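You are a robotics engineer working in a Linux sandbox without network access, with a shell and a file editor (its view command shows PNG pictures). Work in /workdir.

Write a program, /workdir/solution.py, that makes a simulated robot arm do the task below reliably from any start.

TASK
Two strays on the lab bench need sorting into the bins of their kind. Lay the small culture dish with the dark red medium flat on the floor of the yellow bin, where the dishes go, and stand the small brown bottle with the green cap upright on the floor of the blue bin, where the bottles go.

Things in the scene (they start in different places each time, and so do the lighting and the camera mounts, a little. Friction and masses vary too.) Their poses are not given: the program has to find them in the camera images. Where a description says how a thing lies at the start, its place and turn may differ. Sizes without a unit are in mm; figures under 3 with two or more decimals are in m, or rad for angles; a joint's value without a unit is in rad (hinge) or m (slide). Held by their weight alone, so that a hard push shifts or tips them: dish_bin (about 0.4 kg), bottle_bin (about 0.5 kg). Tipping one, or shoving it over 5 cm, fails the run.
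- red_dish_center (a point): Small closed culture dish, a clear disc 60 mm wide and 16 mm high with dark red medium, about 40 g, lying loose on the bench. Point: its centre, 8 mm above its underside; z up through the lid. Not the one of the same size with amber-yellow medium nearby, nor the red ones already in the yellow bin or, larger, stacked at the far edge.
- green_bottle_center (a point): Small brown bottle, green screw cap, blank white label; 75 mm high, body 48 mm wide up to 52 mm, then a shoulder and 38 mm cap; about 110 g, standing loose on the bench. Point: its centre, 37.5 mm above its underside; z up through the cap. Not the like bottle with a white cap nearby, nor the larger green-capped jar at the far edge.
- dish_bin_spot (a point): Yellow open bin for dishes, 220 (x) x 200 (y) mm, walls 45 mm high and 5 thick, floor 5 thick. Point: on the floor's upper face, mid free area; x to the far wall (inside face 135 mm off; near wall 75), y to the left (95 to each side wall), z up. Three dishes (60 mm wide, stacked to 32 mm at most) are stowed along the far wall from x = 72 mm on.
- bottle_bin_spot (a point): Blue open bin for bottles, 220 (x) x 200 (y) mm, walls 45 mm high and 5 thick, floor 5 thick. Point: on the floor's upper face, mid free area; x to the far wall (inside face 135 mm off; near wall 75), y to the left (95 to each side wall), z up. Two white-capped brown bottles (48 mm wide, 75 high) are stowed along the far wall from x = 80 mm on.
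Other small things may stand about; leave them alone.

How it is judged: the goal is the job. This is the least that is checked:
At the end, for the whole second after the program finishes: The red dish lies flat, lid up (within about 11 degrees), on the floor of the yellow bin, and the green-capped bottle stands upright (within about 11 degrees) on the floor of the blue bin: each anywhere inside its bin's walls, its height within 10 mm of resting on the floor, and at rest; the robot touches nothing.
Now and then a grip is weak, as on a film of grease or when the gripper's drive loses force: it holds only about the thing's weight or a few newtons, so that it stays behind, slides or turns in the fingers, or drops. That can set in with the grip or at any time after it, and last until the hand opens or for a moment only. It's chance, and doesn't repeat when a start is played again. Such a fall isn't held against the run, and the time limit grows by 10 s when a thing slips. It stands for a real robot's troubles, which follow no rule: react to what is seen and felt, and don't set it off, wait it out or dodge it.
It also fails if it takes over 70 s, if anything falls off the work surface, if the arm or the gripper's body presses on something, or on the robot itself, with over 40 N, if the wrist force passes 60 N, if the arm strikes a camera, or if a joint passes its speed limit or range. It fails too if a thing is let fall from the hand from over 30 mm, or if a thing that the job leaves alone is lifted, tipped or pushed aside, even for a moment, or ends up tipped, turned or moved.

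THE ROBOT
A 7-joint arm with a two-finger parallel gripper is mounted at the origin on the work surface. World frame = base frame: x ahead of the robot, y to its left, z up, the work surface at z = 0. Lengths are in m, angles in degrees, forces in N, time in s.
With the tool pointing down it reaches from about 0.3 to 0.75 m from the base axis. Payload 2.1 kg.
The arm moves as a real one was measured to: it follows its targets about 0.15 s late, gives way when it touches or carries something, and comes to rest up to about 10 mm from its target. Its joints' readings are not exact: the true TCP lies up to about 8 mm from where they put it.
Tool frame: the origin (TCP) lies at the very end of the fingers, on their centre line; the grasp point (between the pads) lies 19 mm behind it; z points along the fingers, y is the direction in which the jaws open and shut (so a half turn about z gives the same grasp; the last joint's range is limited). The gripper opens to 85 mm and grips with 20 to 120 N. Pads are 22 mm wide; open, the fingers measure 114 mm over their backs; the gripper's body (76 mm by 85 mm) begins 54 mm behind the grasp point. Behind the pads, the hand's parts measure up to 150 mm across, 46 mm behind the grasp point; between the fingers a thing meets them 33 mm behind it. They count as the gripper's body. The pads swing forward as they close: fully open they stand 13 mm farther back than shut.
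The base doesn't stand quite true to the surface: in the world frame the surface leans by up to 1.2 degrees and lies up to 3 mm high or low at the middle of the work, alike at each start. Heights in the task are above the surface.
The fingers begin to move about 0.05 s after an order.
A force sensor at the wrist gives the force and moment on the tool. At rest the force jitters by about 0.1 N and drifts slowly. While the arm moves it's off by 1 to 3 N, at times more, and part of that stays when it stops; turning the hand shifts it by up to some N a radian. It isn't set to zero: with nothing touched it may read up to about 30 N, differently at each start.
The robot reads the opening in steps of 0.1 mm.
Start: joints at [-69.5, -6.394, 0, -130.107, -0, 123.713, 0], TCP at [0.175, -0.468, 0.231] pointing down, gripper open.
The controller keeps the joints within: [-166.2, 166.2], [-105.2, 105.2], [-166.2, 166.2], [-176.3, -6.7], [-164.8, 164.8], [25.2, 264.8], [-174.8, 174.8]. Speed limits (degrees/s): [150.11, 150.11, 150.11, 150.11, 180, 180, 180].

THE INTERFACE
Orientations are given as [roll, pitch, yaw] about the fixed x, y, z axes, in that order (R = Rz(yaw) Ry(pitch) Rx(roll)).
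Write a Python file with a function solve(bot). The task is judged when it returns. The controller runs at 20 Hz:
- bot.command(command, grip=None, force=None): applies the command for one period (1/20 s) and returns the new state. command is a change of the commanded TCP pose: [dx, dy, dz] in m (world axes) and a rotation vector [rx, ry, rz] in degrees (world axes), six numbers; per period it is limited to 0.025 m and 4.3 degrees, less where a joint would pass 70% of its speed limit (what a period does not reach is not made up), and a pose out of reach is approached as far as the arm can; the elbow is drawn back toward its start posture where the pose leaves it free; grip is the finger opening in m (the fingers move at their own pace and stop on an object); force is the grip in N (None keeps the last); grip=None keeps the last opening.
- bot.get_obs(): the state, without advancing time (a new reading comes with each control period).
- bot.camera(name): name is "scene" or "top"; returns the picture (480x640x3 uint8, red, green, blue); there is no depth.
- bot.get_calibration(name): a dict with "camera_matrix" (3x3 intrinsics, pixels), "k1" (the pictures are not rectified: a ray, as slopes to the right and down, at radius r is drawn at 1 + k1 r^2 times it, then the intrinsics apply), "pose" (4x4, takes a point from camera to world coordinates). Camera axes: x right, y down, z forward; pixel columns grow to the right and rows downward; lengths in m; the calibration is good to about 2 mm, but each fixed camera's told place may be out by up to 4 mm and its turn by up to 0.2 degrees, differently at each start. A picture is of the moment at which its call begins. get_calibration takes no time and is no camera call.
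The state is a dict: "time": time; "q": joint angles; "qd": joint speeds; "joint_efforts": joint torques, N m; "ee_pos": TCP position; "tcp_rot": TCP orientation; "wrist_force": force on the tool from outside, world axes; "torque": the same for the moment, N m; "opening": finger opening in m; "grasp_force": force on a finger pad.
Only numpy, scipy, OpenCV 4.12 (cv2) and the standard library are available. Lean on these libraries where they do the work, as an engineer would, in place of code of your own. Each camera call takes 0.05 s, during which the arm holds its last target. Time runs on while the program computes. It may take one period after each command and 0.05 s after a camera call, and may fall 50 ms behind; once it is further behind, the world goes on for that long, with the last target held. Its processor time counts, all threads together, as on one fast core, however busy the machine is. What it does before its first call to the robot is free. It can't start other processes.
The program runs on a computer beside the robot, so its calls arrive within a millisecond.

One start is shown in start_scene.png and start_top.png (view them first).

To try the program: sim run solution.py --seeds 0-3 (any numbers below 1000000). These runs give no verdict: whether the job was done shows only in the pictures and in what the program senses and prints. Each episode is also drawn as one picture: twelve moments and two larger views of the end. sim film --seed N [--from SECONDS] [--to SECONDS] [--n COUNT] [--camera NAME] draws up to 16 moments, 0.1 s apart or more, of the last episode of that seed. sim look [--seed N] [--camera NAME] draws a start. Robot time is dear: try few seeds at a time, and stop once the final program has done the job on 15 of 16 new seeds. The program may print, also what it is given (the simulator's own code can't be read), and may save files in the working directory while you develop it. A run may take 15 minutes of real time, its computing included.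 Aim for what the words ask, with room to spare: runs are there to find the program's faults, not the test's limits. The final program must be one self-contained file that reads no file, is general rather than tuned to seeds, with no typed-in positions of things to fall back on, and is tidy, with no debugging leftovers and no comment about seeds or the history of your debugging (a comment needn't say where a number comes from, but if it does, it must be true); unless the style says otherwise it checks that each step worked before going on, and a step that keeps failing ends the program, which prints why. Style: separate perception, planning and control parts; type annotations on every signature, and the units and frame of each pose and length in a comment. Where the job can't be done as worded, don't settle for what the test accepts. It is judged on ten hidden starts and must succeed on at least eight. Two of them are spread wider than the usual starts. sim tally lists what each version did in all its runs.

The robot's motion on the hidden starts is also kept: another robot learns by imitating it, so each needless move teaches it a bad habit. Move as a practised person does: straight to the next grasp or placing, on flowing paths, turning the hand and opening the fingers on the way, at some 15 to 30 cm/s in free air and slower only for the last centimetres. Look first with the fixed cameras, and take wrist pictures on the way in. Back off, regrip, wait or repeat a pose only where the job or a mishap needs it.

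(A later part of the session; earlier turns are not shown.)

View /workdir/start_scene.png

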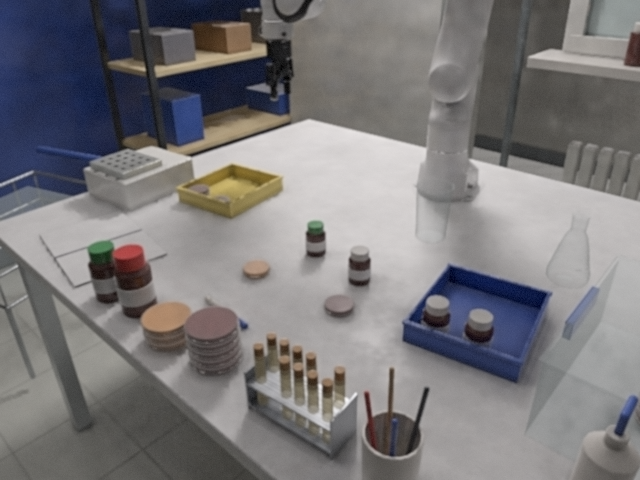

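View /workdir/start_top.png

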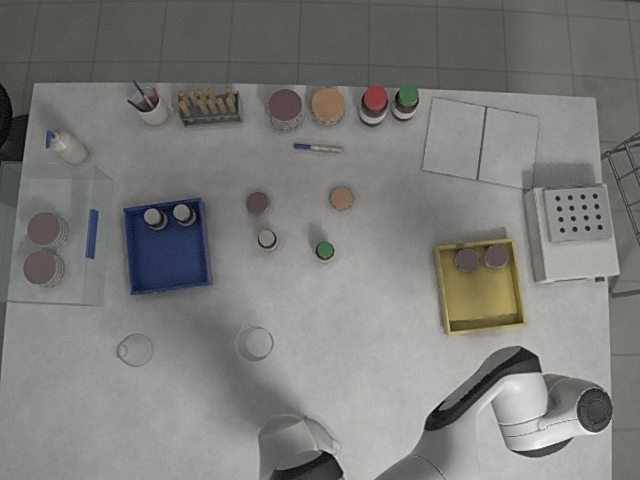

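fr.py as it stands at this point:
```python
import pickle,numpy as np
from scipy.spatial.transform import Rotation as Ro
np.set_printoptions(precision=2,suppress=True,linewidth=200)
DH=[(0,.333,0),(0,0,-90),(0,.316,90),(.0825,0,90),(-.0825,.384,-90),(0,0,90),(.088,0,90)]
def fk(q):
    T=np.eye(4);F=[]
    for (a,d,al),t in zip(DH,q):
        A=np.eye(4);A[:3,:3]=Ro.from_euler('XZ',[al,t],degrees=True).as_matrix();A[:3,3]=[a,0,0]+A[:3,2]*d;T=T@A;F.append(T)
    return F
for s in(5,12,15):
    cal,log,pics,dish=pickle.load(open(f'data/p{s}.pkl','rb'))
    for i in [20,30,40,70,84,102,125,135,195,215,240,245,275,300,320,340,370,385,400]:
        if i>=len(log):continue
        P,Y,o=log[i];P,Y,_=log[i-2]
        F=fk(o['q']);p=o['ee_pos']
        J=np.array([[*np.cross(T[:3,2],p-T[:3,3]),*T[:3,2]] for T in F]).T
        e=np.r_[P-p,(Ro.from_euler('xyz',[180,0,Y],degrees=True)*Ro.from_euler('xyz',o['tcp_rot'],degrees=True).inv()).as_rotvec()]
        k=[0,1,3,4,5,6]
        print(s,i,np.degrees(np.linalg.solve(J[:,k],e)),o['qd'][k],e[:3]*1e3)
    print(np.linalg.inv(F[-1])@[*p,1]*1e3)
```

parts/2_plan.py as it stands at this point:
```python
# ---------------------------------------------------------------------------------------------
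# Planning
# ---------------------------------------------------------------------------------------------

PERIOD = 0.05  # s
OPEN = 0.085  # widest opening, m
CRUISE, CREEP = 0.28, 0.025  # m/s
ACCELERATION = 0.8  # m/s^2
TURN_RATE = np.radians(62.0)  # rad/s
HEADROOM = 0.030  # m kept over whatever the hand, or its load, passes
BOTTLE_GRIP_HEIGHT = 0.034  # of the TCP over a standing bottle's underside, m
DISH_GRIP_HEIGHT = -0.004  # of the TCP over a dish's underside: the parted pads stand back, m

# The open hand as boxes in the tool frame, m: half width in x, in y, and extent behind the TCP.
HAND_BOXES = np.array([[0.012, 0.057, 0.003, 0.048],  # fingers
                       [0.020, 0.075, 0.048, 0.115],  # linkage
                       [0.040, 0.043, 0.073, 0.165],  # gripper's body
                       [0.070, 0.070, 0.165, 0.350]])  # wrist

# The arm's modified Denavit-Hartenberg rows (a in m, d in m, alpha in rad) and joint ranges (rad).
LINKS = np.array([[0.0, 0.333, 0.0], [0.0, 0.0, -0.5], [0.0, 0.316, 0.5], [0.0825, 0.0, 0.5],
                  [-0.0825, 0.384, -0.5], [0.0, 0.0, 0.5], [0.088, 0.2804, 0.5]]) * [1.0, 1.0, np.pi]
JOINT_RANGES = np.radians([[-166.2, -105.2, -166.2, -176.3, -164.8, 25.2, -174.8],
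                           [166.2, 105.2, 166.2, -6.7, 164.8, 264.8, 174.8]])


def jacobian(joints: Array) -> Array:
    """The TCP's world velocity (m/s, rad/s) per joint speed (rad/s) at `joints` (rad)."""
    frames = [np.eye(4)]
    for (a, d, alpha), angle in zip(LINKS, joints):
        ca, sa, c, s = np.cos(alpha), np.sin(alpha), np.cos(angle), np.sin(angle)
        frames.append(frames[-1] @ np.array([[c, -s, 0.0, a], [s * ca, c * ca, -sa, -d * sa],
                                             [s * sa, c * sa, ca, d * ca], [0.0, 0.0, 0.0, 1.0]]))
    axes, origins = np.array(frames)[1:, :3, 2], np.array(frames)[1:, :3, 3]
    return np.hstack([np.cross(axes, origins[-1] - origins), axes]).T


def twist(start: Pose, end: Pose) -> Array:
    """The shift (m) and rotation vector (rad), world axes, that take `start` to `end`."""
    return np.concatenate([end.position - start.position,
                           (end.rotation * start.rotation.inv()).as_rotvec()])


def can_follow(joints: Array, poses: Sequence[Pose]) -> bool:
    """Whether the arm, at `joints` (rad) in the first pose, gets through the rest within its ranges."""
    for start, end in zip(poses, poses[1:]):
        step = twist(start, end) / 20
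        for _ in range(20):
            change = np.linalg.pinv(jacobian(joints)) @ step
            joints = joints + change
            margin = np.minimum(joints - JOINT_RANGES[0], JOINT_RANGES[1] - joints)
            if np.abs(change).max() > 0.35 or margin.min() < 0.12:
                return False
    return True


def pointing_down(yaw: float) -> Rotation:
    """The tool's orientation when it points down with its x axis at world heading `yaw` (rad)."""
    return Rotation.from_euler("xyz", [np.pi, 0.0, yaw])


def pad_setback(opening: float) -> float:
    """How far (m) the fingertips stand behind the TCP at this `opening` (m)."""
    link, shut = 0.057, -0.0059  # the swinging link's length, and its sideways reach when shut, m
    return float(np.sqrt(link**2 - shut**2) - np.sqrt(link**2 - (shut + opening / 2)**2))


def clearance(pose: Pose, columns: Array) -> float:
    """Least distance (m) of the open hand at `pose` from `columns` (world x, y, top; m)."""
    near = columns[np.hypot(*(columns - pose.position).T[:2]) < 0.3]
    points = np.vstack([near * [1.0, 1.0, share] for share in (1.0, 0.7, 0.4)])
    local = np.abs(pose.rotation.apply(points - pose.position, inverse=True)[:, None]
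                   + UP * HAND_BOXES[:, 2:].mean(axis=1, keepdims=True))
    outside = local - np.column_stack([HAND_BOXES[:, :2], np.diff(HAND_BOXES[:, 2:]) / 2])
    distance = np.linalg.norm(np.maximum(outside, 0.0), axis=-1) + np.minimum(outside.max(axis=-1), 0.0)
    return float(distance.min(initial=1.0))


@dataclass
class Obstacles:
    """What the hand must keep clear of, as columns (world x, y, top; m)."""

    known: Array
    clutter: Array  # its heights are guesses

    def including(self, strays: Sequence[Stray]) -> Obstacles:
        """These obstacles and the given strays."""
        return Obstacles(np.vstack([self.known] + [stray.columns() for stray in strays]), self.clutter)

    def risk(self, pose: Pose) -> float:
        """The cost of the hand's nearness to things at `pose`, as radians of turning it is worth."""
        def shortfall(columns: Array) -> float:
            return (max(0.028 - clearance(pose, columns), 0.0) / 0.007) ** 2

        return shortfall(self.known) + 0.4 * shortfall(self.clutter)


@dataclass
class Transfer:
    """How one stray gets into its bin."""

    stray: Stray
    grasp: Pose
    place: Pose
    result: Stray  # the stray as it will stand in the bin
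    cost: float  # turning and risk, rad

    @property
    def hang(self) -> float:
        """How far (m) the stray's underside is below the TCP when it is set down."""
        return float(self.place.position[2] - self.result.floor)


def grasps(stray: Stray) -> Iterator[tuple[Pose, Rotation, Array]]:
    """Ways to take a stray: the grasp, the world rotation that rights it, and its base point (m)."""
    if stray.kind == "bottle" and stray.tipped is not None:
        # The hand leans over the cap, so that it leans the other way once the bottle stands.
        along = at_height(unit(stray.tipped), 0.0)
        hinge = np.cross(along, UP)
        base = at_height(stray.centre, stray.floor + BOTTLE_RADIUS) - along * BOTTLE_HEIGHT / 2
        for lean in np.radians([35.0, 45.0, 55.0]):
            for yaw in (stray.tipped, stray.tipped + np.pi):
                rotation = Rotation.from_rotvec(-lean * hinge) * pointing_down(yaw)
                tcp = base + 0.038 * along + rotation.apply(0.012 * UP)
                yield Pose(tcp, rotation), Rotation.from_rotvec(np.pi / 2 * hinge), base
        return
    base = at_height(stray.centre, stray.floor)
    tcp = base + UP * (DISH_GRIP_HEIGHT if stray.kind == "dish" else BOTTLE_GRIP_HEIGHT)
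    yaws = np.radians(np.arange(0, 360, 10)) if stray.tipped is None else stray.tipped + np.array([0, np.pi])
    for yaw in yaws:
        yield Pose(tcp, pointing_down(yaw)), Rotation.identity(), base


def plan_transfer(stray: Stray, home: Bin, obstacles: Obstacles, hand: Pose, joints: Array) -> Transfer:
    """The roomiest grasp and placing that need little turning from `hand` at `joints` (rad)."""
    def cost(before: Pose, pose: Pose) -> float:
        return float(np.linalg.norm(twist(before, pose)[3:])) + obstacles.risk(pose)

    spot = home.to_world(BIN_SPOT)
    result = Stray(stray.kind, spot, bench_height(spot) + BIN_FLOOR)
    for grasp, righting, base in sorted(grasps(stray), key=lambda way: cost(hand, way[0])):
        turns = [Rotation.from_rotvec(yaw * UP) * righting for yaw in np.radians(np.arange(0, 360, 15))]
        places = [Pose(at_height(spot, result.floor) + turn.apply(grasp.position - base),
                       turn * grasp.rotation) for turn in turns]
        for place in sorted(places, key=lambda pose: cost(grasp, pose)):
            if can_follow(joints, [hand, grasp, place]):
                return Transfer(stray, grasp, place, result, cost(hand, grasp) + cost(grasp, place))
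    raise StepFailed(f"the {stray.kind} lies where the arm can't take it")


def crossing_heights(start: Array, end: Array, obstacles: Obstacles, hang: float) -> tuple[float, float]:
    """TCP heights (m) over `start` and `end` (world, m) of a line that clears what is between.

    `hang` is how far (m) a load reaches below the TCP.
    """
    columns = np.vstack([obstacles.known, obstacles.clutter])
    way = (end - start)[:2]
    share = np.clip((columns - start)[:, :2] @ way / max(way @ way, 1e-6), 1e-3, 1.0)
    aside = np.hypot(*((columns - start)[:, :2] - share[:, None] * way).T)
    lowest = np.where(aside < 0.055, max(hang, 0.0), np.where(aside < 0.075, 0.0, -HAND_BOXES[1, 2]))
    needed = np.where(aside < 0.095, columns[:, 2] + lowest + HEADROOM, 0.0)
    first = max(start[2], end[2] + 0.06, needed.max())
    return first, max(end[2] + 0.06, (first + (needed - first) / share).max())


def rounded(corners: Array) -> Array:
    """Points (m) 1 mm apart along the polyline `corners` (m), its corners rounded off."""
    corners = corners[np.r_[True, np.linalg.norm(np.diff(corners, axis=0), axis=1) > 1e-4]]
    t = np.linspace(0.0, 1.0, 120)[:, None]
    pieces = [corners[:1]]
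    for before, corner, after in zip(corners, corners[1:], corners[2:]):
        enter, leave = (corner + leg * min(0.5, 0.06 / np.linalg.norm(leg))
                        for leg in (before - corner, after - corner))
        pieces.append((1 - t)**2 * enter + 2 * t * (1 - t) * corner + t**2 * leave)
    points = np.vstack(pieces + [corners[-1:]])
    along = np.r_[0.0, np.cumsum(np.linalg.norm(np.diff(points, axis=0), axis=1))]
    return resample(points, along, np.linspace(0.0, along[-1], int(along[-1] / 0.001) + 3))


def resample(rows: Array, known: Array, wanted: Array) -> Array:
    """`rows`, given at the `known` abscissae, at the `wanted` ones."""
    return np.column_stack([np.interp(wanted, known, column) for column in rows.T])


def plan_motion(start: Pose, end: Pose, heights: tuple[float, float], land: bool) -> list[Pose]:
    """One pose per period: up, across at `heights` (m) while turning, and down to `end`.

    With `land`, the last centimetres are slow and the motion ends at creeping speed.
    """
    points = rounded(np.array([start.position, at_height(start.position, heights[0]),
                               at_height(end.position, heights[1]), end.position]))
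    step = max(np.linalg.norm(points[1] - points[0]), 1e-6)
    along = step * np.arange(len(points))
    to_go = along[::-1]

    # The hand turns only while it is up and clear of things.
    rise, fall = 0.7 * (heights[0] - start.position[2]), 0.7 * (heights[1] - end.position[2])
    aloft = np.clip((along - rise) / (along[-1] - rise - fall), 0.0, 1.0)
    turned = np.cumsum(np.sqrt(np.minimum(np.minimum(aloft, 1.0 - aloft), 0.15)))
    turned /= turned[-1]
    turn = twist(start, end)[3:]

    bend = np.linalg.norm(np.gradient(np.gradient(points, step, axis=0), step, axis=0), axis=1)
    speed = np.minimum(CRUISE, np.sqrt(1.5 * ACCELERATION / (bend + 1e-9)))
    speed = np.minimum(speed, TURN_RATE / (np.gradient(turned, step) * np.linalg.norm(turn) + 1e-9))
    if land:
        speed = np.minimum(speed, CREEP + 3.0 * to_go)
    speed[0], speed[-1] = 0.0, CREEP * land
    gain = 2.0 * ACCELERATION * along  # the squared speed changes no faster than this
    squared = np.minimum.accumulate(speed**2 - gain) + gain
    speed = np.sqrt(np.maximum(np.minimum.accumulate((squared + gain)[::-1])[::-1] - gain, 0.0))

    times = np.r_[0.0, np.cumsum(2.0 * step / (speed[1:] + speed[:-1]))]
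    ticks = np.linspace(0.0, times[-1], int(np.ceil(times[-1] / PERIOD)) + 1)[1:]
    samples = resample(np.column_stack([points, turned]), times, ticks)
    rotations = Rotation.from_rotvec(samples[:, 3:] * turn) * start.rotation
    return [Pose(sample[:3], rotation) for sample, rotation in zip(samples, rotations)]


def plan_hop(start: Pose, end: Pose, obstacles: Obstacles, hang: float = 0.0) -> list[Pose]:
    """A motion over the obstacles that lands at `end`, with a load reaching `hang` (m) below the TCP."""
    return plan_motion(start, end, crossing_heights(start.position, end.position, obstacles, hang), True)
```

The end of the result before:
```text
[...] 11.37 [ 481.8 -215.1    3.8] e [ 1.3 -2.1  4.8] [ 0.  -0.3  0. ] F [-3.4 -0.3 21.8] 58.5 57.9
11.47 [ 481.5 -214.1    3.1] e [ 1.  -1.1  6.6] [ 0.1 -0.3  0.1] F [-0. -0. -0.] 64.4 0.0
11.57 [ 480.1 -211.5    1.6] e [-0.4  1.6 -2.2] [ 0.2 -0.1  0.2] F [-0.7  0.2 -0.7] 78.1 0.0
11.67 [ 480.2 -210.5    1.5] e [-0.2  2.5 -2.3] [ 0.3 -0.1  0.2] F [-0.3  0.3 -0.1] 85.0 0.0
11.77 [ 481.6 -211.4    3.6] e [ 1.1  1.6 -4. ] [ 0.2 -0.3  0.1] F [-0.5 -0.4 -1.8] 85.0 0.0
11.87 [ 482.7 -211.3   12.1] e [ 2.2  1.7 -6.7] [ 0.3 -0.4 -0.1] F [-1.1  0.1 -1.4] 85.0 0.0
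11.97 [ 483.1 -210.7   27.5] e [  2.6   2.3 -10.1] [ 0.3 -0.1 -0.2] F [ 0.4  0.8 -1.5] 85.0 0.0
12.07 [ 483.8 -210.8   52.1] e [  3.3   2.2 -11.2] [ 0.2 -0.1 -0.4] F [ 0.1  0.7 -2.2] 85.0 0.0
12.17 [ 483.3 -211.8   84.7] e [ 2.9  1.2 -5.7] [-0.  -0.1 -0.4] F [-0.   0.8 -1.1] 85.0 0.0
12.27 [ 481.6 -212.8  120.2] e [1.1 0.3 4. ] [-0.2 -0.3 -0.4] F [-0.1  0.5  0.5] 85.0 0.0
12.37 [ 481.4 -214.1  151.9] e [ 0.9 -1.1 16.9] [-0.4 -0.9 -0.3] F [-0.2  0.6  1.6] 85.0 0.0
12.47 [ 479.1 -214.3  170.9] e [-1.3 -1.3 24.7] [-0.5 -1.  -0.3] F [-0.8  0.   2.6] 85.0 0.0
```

```bash
cd /workdir; cat > model.py <<'E'
import pickle
exec(''.join(open(f'parts/{n}.py').read() for n in('0_head','1_perc','2_plan')))
Q0=np.radians([-69.5,-6.394,0,-130.107,0,123.713,0])
def frames(q):
    F=[np.eye(4)]
    for (a,d,al),t in zip(LINKS,q):
        ca,sa,c,s=np.cos(al),np.sin(al),np.cos(t),np.sin(t)
        F.append(F[-1]@np.array([[c,-s,0,a],[s*ca,c*ca,-sa,-d*sa],[s*sa,c*sa,ca,d*ca],[0,0,0,1]]))
    return np.array(F[1:])
def fk(q):
    T=frames(q)[-1];return Pose(T[:3,3],Rotation.from_matrix(T[:3,:3]))
MS=[3,3,2.3,2.6,2.3,1.8,1.8];CM=[[0,0,-.05],[0,-.07,.02],[.04,0,-.03],[-.05,.06,0],[0,.03,-.1],[.06,-.04,-.01],[0,0,-.14]]
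def mass(q):
    F=frames(q);M=np.zeros((7,7))
    for i in range(7):
        c=F[i]@[*CM[i],1];Jv=np.zeros((3,7));Jw=Jv.copy()
        Jv[:,:i+1]=np.cross(F[:i+1,:3,2],c[:3]-F[:i+1,:3,3]).T;Jw[:,:i+1]=F[:i+1,:3,2].T
        M+=MS[i]*Jv.T@Jv+(.015 if i<5 else .004)*Jw.T@Jw
    return M
def ik(q,P,null=.05):
    for i in range(3):
        J=jacobian(q);Ji=np.linalg.pinv(J);q=q+Ji@twist(fk(q),P)+(i==0)*null*(np.eye(7)-Ji@J)@(Q0-q)
    return q
X0=np.array([40,30,50,25,35,25,10, 4,6,5,5,3,2,1, 750,15,37,2, .8,1,.8,1,.8,.5,.3, 1,.15,.03])
def tick(X,q,v,qf,qd,J,M,n=10):
    dt=.05/n;I=np.eye(7);A,B=J[:3].T@J[:3],J[3:].T@J[3:];e=lambda i:X[:,i,None,None]
    K=X[:,:7,None]*I+e(14)*A+e(15)*B;D=X[:,7:14,None]*I+e(16)*A+e(17)*B;MM=e(25)*M+e(26)*I
    for _ in range(n):
        qf=qf+(qd-qf)*(1-np.exp(-dt/X[:,27:28]))
        rhs=(MM@v[...,None]+dt*K@(qf-q)[...,None])
        w=v
        for _ in range(2):
            w=np.linalg.solve(MM+dt*(D+(X[:,18:25]/np.sqrt(w**2+.002**2))[...,None]*I),rhs)[...,0]
        v=w;q=q+dt*v
    return q,v,qf
if __name__=='__main__':
  np.set_printoptions(precision=3,suppress=True,linewidth=200)
  for null in(.01,.03,.1):
    DD=[]
    for s in(5,12,15):
        cal,log,pics,dish=pickle.load(open(f'data/p{s}.pkl','rb'));qd=Q0.copy();rows=[];t=log[0][2]['time']-.05
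        for i,(P,Y,o) in enumerate(log):
            q=np.radians(o['q'])
            for _ in range(round((o['time']-t)/.05)-1):rows.append((*rows[-1][:4],0))
            t=o['time'];qd=ik(qd,Pose(P,pointing_down(np.radians(Y))),null)
            rows.append((qd,jacobian(q),mass(q),q,float(not 138<i<186)))
        DD.append(rows)
    print(null,np.degrees(np.std([r[0]-r[3] for R in DD for r in R],axis=0)))
    def res(Z):
        X=X0*np.exp(Z);out=[]
        for rows in DD:
            q=np.tile(Q0,(len(X),1));v=q*0;qf=q.copy()
            for qd,J,M,qm,w in rows:
                q,v,qf=tick(X,q,v,qf,qd,J,M);out.append((q-qm)@J.T*[1e3,1e3,1e3,150,150,100]*w)
        return np.hstack(out+[Z*4])
    def jac(z):
        r=res(np.vstack([z,z+.01*np.eye(len(z))]));return ((r[1:]-r[0])/.01).T
    f=least_squares(lambda z:res(z[None])[0],0*X0,jac,max_nfev=10)
    print(X0*np.exp(f.x),f.fun[:-28].reshape(-1,6).std(0));np.save(f'fit{null}.npy',X0*np.exp(f.x))
E
time python3 model.py
```

```text
0.01 [7.289 2.832 6.641 2.801 6.313 2.492 6.722]
[  9.159  64.042   6.391 142.835  32.127  41.128  71.351   6.023  10.337   1.501  30.04    5.861   6.721  12.902 115.546   2.106   8.255   0.553   0.04    1.591   0.233   1.176   0.232   1.486
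   0.318   0.206   0.563   0.035] [3.253 2.513 6.172 1.761 2.187 2.045]
0.03 [7.961 2.847 7.729 2.808 5.715 2.525 6.405]
[ 35.707  98.204  12.084  98.912  38.045  52.98   76.424  16.814  17.428   2.669  22.699   7.685   8.866  14.6   150.603   0.181  12.008   0.251   0.064   2.347   0.288   0.739   0.269   1.864
   0.431   0.367   0.774   0.025] [3.211 2.555 6.411 1.633 2.103 2.039]
0.1 [8.953 2.788 8.781 2.801 5.54  2.518 6.307]
[ 61.762  49.158   8.438  89.335  28.431  33.46   58.466  23.49    8.372   1.998  19.175   5.854   4.855  10.543 123.878   0.288   9.692   0.276   0.069   1.317   0.162   0.733   0.198   1.325
   0.382   0.265   0.539   0.031] [3.237 2.68  7.076 1.601 2.177 2.004]

real	0m43.710s
user	0m51.178s
sys	0m0.176s
```

```bash
cd /workdir; sed -i 's/for null in(.01,.03,.1)/for null in(0,)/; s/qd=ik(qd,Pose(P,pointing_down(np.radians(Y))),null)/qd=ik(ik(np.radians(log[min(i+2,len(log)-1)][2]["q"]),Pose(P,pointing_down(np.radians(Y))),0),Pose(P,pointing_down(np.radians(Y))),0)/; s/max_nfev=10/max_nfev=25/' model.py; python3 model.py; python3 -c "
import pickle
cal,log,pics,dish=pickle.load(open('data/p15.pkl','rb'))
for P,Y,o in log[::20]:print(o['q'].round(1))"
```

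```text
0 [1.467 2.44  0.913 2.769 1.261 2.405 4.725]
[159.814  53.234 234.527  33.702  71.089  41.461   1.255  20.079   9.303  26.681   7.982   7.444   4.643   0.215 248.684   4.281   4.183   0.641   0.744   0.748   0.699   0.728   1.827   1.508
   0.046   0.887   0.015   0.075] [1.228 1.014 1.101 0.404 0.461 1.886]
[ -69.5   -6.4   -0.  -130.2    0.   123.7    0. ]
[ -63.9   -8.9    5.1 -136.8    0.3  125.8    2.8]
[ -48.5   -9.4   14.9 -144.8    2.4  134.6   12.6]
[ -41.1   -5.6   14.5 -143.8    2.4  137.6   15.9]
[ -37.1   -3.1   10.4 -144.4    1.9  140.3   16.4]
[ -33.9   10.6    6.9 -145.3   -1.5  154.8   18.8]
[ -31.8   12.8    4.8 -145.3   -1.5  156.9   18.8]
[ -30.3   16.6    3.3 -144.9   -1.5  160.4   18.8]
[ -29.7   16.7    2.7 -144.2   -1.5  160.6   19. ]
[ -29.    15.8    2.  -144.4   -1.6  160.2   19.1]
[ -28.8   13.7    1.9 -144.6   -1.6  158.8   19.1]
[ -28.4   15.2    1.6 -144.9   -1.6  159.1   19.1]
[ -28.3   10.7    1.4 -144.3   -1.5  155.8   19.1]
[ -27.5   -4.6    0.9 -143.7   -1.2  139.9    6.7]
[ -24.9   -4.6   -1.8 -143.7   -1.2  139.9  -64.8]
[-2.290e+01 -4.600e+00  1.000e-01 -1.437e+02 -7.000e-01  1.399e+02
 -6.400e+01]
[   3.5   17.1   15.2 -114.4   -4.5  133.4    8. ]
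[ 19.9  39.9   8.9 -78.   -6.3 118.3  31. ]
[ 17.2  33.8   3.7 -87.8  -4.  119.9  25.3]
[  -5.    17.6   -5.8 -113.5    0.2  129.5   -7.2]
[ -25.6   24.6   -9.4 -103.     3.3  128.7  -33.2]
```

```bash
cd /workdir; cat > tune.py <<'E'
import os;os.environ['OMP_NUM_THREADS']=os.environ['OPENBLAS_NUM_THREADS']='1'
from model import *
from multiprocessing import Pool
np.set_printoptions(precision=2,suppress=True,linewidth=200)
X=np.load('fit0.npy');X[[6,13,24]]=[15,1.2,.35];X=X[None]
class B:
    def __init__(s,d):s.d=d
    def camera(s,n):return s.d[n][0]
    def get_calibration(s,n):return s.d['cal'][n]
EP=[]
for s in(7,16,14):
    P=Perception(B(pickle.load(open(f'data/s{s}.pkl','rb'))));st=[P.find(k) for k in('bottle','dish')];ob=Obstacles(*P.obstacles(st))
    g=fk(Q0);G=[]
    for x in st:
        t=plan_transfer(x,P.bins[x.kind],ob,fk(Q0),Q0)
        for e,h in((t.grasp,0),(t.place,t.hang)):
            m=plan_hop(g,e,ob.including(st),h);G+=[(p,g,e,0) for p in m]+[(e,g,e,1)]*6;g=e
    EP.append(G)
def run(p,show=False):
    play_l=np.radians(np.abs(p[[0,1,0,2,3,4,3]]));pg,ki,kp,al,ka=p[5:10];out=[]
    for G in EP:
        q=Q0[None].copy();v=q*0;qf=q.copy();qd=Q0.copy();goals=[fk(Q0)]*3;play=np.zeros(7);trim=np.zeros(6);lag=np.zeros(6);last=np.zeros(6)
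        for g,a,e,hold in G:
            J=jacobian(q[0]);pose=fk(q[0]);mv=twist(goals[-1],g)
            play=np.clip(play+pg*np.linalg.pinv(J)@mv,-play_l,play_l)
            err=twist(pose,goals[-2])-lag
            lag=al*(lag+last)
            trim+=ki*err
            off=J@play+trim+kp*err+ka*(mv-last);last=mv;goals.append(g)
            qd=ik(qd,Pose(g.position+off[:3],Rotation.from_rotvec(off[3:])*g.rotation),.017)
            q,v,qf=tick(X,q,v,qf,qd,J,mass(q[0]))
            x=fk(q[0]).position;vz=(J@v[0])[2]
            d=np.linalg.norm(goals[-3].position-e.position);u=np.linalg.norm(goals[-3].position-a.position)
            if d<.04:out+=[*(x-e.position)[:2]*1e3,(x[2]-goals[-3].position[2])*600]
            elif u<.03:out+=[*(x-a.position)[:2]*400]
            else:out+=[*(x-(goals[-3].position+goals[-2].position)/2)*100]
            if show and hold and len(goals)%3==0:print((x-e.position)*1e3,end=' ')
    return np.array(out)
if __name__=='__main__':
  for p in([0,0,0,0,0,0,0,0,.5,0],[.3,1,.5,1.2,1.4,3,.2,0,.5,0],[.3,1,.5,1.2,1.4,1,0,0,.5,0],[.3,1,.5,1.2,1.4,1,.05,0,.5,0]):
    print(p,run(np.array(p,float)).std())
  with Pool(4) as pool:
    def jac(p):
        r=np.array(pool.map(run,[p]+list(p+np.diag([.05]*5+[.1,.01,.03,.02,.1]))));return ((r[1:]-r[0]).T/([.05]*5+[.1,.01,.03,.02,.1]))
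    f=least_squares(run,[.3,.8,.5,1,1.2,1,.03,.1,.4,.5],jac,max_nfev=14,bounds=([0]*5+[.2,.03,-.3,0,0],[3]*5+[4,.2,.5,.8,2]),x_scale=[.3]*5+[1,.05,.2,.1,1])
  print(f.x,run(f.x,True).std())
E
time python3 tune.py
```

```text
Traceback (most recent call last):
  File "/workdir/tune.py", line 15, in <module>
    t=plan_transfer(x,P.bins[x.kind],ob,fk(Q0),Q0)
  File "<string>", line 539, in plan_transfer
model.StepFailed: the dish lies where the arm can't take it

real	0m2.594s
user	0m2.325s
sys	0m0.133s
```

```bash
cd /workdir; cat > tplan.py <<'E'
from model import *
import time
np.set_printoptions(precision=3,suppress=True,linewidth=200)
class B:
    def __init__(s,d):s.d=d
    def camera(s,n):return s.d[n][0]
    def get_calibration(s,n):return s.d['cal'][n]
print(fk(Q0).position)
for s in range(24):
    P=Perception(B(pickle.load(open(f'data/s{s}.pkl','rb'))));st=[P.find(k) for k in('bottle','dish')];ob=Obstacles(*P.obstacles(st));o=[]
    for x,y in(st,st[::-1]):
        t0=time.process_time();O=ob.including([y])
        try:t=plan_transfer(x,P.bins[x.kind],O,fk(Q0),Q0)
        except StepFailed as e:print(s,e,x,P.bins[x.kind]);continue
        o.append([(round(p.rotation.as_euler('xyz',degrees=True)[2]),round(clearance(p,O.known)*1e3),round(clearance(p,O.clutter)*1e3)) for p in(t.grasp,t.place)]+[round(time.process_time()-t0,3)])
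    print(s,o)
E
python3 tplan.py
```

```text
[ 0.175 -0.468  0.231]
0 [[(-70, 57, 87), (-25, 32, 110), 0.022], [(-90, 30, 116), (-15, 25, 121), 0.019]]
1 [[(-70, 66, 106), (-40, 29, 84), 0.019], [(-70, 56, 162), (-10, 23, 95), 0.019]]
2 [[(-70, 49, 34), (-40, 36, 105), 0.021], [(-60, 25, 126), (-15, 24, 136), 0.021]]
3 [[(-50, 65, 24), (-50, 27, 124), 0.038], [(-70, 26, 120), (-25, 23, 143), 0.035]]
4 [[(-70, 28, 86), (-40, 33, 204), 0.034], [(-80, 38, 28), (-35, 23, 94), 0.04]]
5 [[(-70, 46, 33), (-40, 36, 110), 0.022], [(-70, 84, 117), (-25, 23, 81), 0.019]]
6 [[(-70, 33, 173), (-40, 30, 162), 0.032], [(-70, 35, 102), (-25, 23, 136), 0.033]]
7 [[(-70, 22, 191), (-25, 31, 155), 0.033], [(-110, 16, 111), (-170, 23, 148), 0.03]]
8 [[(-70, 35, 133), (-40, 29, 143), 0.031], [(-70, 43, 204), (-10, 23, 155), 0.031]]
9 [[(10, 53, 22), (10, 43, 144), 0.025], [(-110, 26, 138), (-170, 25, 191), 0.019]]
10 [[(-100, 28, 219), (-145, 33, 176), 0.022], [(0, 17, 174), (0, 23, 194), 0.02]]
11 [[(-80, 31, 146), (-50, 27, 125), 0.021], [(-40, 22, 217), (-40, 24, 179), 0.018]]
12 [[(-90, 28, 133), (-45, 31, 117), 0.021], [(-70, 78, 102), (-10, 25, 163), 0.019]]
13 [[(-110, 26, 157), (-50, 30, 121), 0.033], [(20, 23, 111), (20, 24, 102), 0.031]]
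14 the dish lies where the arm can't take it Stray(kind='dish', centre=array([0.388, 0.166]), floor=0.003, tipped=None) Bin(centre=array([ 0.46 , -0.398]), yaw=np.float64(0.17046502985812098))
14 [[(-70, 114, 51), (-25, 33, 118), 0.037]]
15 [[(-70, 108, 95), (-40, 29, 102), 0.021], [(-70, 43, 201), (-40, 24, 77), 0.02]]
16 [[(-70, 51, 55), (-25, 30, 129), 0.024], [(-40, 21, 3), (-25, 23, 171), 0.022]]
17 [[(-70, 43, 96), (-25, 35, 55), 0.022], [(-70, 36, 216), (-25, 23, 148), 0.018]]
18 [[(-70, 56, 152), (-25, 36, 92), 0.021], [(-70, 48, 150), (-10, 25, 130), 0.018]]
19 [[(-80, 32, 199), (-35, 29, 130), 0.018], [(-70, 28, 117), (-40, 23, 151), 0.02]]
20 [[(-70, 37, 24), (-25, 26, 155), 0.022], [(-70, 26, 131), (-25, 24, 141), 0.018]]
21 [[(-70, 45, 143), (-40, 34, 218), 0.021], [(-130, 26, 164), (-40, 23, 111), 0.035]]
22 [[(-10, 29, 150), (-10, 42, 129), 0.022], [(-70, 34, 140), (5, 25, 100), 0.019]]
23 [[(-70, 85, 47), (-40, 32, 158), 0.022], [(-70, 85, 91), (-40, 23, 121), 0.021]]
```

```bash
cd /workdir; python3 - <<'E'
from model import *
np.set_printoptions(precision=2,suppress=True,linewidth=200)
ps=[fk(Q0),Pose(np.array([.388,.166,0]),pointing_down(-1.2)),Pose(np.array([.43,-.4,0]),pointing_down(-.2))]
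q=Q0
for a,b in zip(ps,ps[1:]):
    for i in range(20):
        q=q+np.linalg.pinv(jacobian(q))@twist(a,b)/20
        if i%3==1:print(np.degrees(q),fk(q).position)
E
```

```text
[ -67.25  -13.38    2.78 -141.45    0.59  128.08    4.57] [ 0.19 -0.4   0.21]
[ -62.58  -22.42    8.29 -155.8     3.65  133.43   12.11] [ 0.22 -0.31  0.17]
[ -54.79  -29.02   15.55 -166.75    9.96  137.92   21.11] [ 0.24 -0.22  0.14]
[ -43.3   -30.47   24.83 -173.17   19.04  142.92   32.69] [ 0.27 -0.12  0.1 ]
[ -32.43  -23.31   36.53 -173.44   27.5   150.59   46.85] [ 0.29 -0.03  0.07]
[ -32.32   -8.62   52.15 -167.72   24.37  160.78   65.82] [0.32 0.08 0.03]
[ -17.51   13.48   35.37 -157.63  -33.62  168.35  119.25] [ 0.34  0.17 -0.01]
[ -28.46   11.64   37.62 -160.97  -32.54  169.88  104.12] [ 0.35  0.12 -0.01]
[ -45.91   10.55   41.26 -163.19  -30.74  170.32   80.14] [ 0.35  0.03 -0.01]
[ -61.61   11.72   43.19 -161.63  -30.52  168.35   57.38] [ 0.35 -0.05 -0.01]
[ -73.21   15.11   42.58 -156.41  -32.19  164.27   37.55] [ 0.35 -0.14 -0.01]
[ -81.08   20.34   41.05 -148.17  -34.32  158.67   20.24] [ 0.36 -0.23 -0.01]
[ -86.08   26.92   39.64 -137.53  -36.08  152.05    4.53] [ 0.36 -0.31 -0.01]
[ -88.71   34.5    38.53 -124.79  -37.34  144.74  -10.32] [ 0.36 -0.4  -0.01]
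```

```bash
cd /workdir; python3 - <<'E'
s=open('parts/2_plan.py').read()
a=s.index('def can_follow');b=s.index('def pointing_down')
s=s[:a]+'''def bow(start: Array, end: Array, share: Array) -> Array:
    """World shifts (m), at each `share` of the line from `start` to `end` (m), that keep it off the base."""
    line = np.linspace(start[:2], end[:2], 21)
    radii = np.hypot(*line.T)
    depth = max(min(BASE_BERTH, radii[0], radii[-1]) - radii.min(), 0.0)
    return np.outer(4.0 * share * (1.0 - share), at_height(line[radii.argmin()] / radii.min() * depth, 0.0))


def share_along(start: Array, end: Array, points: Array) -> Array:
    """How far from `start` (0) to `end` (1) the `points` lie, seen from above (all world, m)."""
    way = (end - start)[:2]
    return np.clip((points - start)[:, :2] @ way / max(way @ way, 1e-6), 0.0, 1.0)


def can_follow(joints: Array, poses: Sequence[Pose]) -> bool:
    """Whether the arm, at `joints` (rad) in the first pose, gets through the rest within its ranges."""
    count, elbow = 20, np.eye(7)[2]
    for start, end in zip(poses, poses[1:]):
        steps = np.tile(twist(start, end) / count, (count, 1))
        steps[:, :3] += np.diff(bow(start.position, end.position, np.linspace(0.0, 1.0, count + 1)), axis=0)
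        for step in steps:
            arm_map, pull = jacobian(joints), -0.3 * elbow * joints
            change = pull + np.linalg.pinv(arm_map) @ (step - arm_map @ pull)
            joints = joints + change
            margin = np.minimum(joints - JOINT_RANGES[0], JOINT_RANGES[1] - joints)
            if np.abs(change).max() > 0.35 or margin.min() < 0.06:
                return False
    return True


'''+s[b:]
s=s.replace('''    way = (end - start)[:2]
    share = np.clip((columns - start)[:, :2] @ way / max(way @ way, 1e-6), 1e-3, 1.0)
    aside = np.hypot(*((columns - start)[:, :2] - share[:, None] * way).T)
''','''    share = np.maximum(share_along(start, end, columns), 1e-3)
    aside = np.hypot(*(start + np.outer(share, end - start) + bow(start, end, share) - columns).T[:2])
''')
s=s.replace('''def rounded(corners: Array) -> Array:
    """Points (m) 1 mm apart along the polyline `corners` (m), its corners rounded off."""''','''def rounded(corners: Array) -> Array:
    """Points 1 mm apart along the polyline `corners` (world, m), rounded off and kept off the base."""''')
s=s.replace('''    points = np.vstack(pieces + [corners[-1:]])
    along''','''    points = evenly(np.vstack(pieces + [corners[-1:]]))
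    return evenly(points + bow(corners[0], corners[-1], share_along(corners[0], corners[-1], points)))


def evenly(points: Array) -> Array:
    """Points about 1 mm apart along the polyline `points` (m)."""
    along''')
s=s.replace("HEADROOM =","BASE_BERTH = 0.35  # m kept between the base axis and a passing hand\nHEADROOM =")
s=s.replace("bend = np.linalg.norm(np.gradient(np.gradient(points, step, axis=0), step, axis=0), axis=1)","heading = ndimage.gaussian_filter1d(np.gradient(points, step, axis=0), 3.0, axis=0)\n    bend = np.linalg.norm(np.gradient(heading, step, axis=0), axis=1)")
open('parts/2_plan.py','w').write(s)
E
time python3 tune.py
```

```text
[0, 0, 0, 0, 0, 0, 0, 0, 0.5, 0] 2.9308723528415186
[0.3, 1, 0.5, 1.2, 1.4, 3, 0.2, 0, 0.5, 0] 4.518220137411804
[0.3, 1, 0.5, 1.2, 1.4, 1, 0, 0, 0.5, 0] 2.7566544802659996
[0.3, 1, 0.5, 1.2, 1.4, 1, 0.05, 0, 0.5, 0] 3.736682651699841
[0.85 2.05 0.67] [ 0.93  1.68 -0.96] [3.25 1.5  3.4 ] [ 2.94  1.07 -0.31] [ 0.48 -0.28  5.68] [-0.79  0.02  0.76] [-1.08  0.49  2.79] [-1.27  1.01 -0.68] [3.11 0.33 0.62] [ 3.34 -0.52 -1.2 ] [-0.8   1.    2.57] [-0.21 -0.25 -0.19] [2.33 0.3  4.86] [ 1.02  1.02 -1.3 ] [-2.51  0.22  3.15] [-2.51  1.07  0.09] [ 4.   -0.69  1.55] [ 3.96 -0.95 -1.32] [0.2  0.04 1.04] [ 0.72 -0.99 -2.01] [-3.36 -2.44  2.42] [-1.68 -1.86  1.05] [ 1.72 -3.28  3.39] [ 2.03 -3.75  2.46] [0.04 0.49 0.12 0.77 1.65 1.54 0.03 0.5  0.61 2.  ] 1.5110915241833938

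real	1m6.762s
user	2m56.175s
sys	0m0.156s
```

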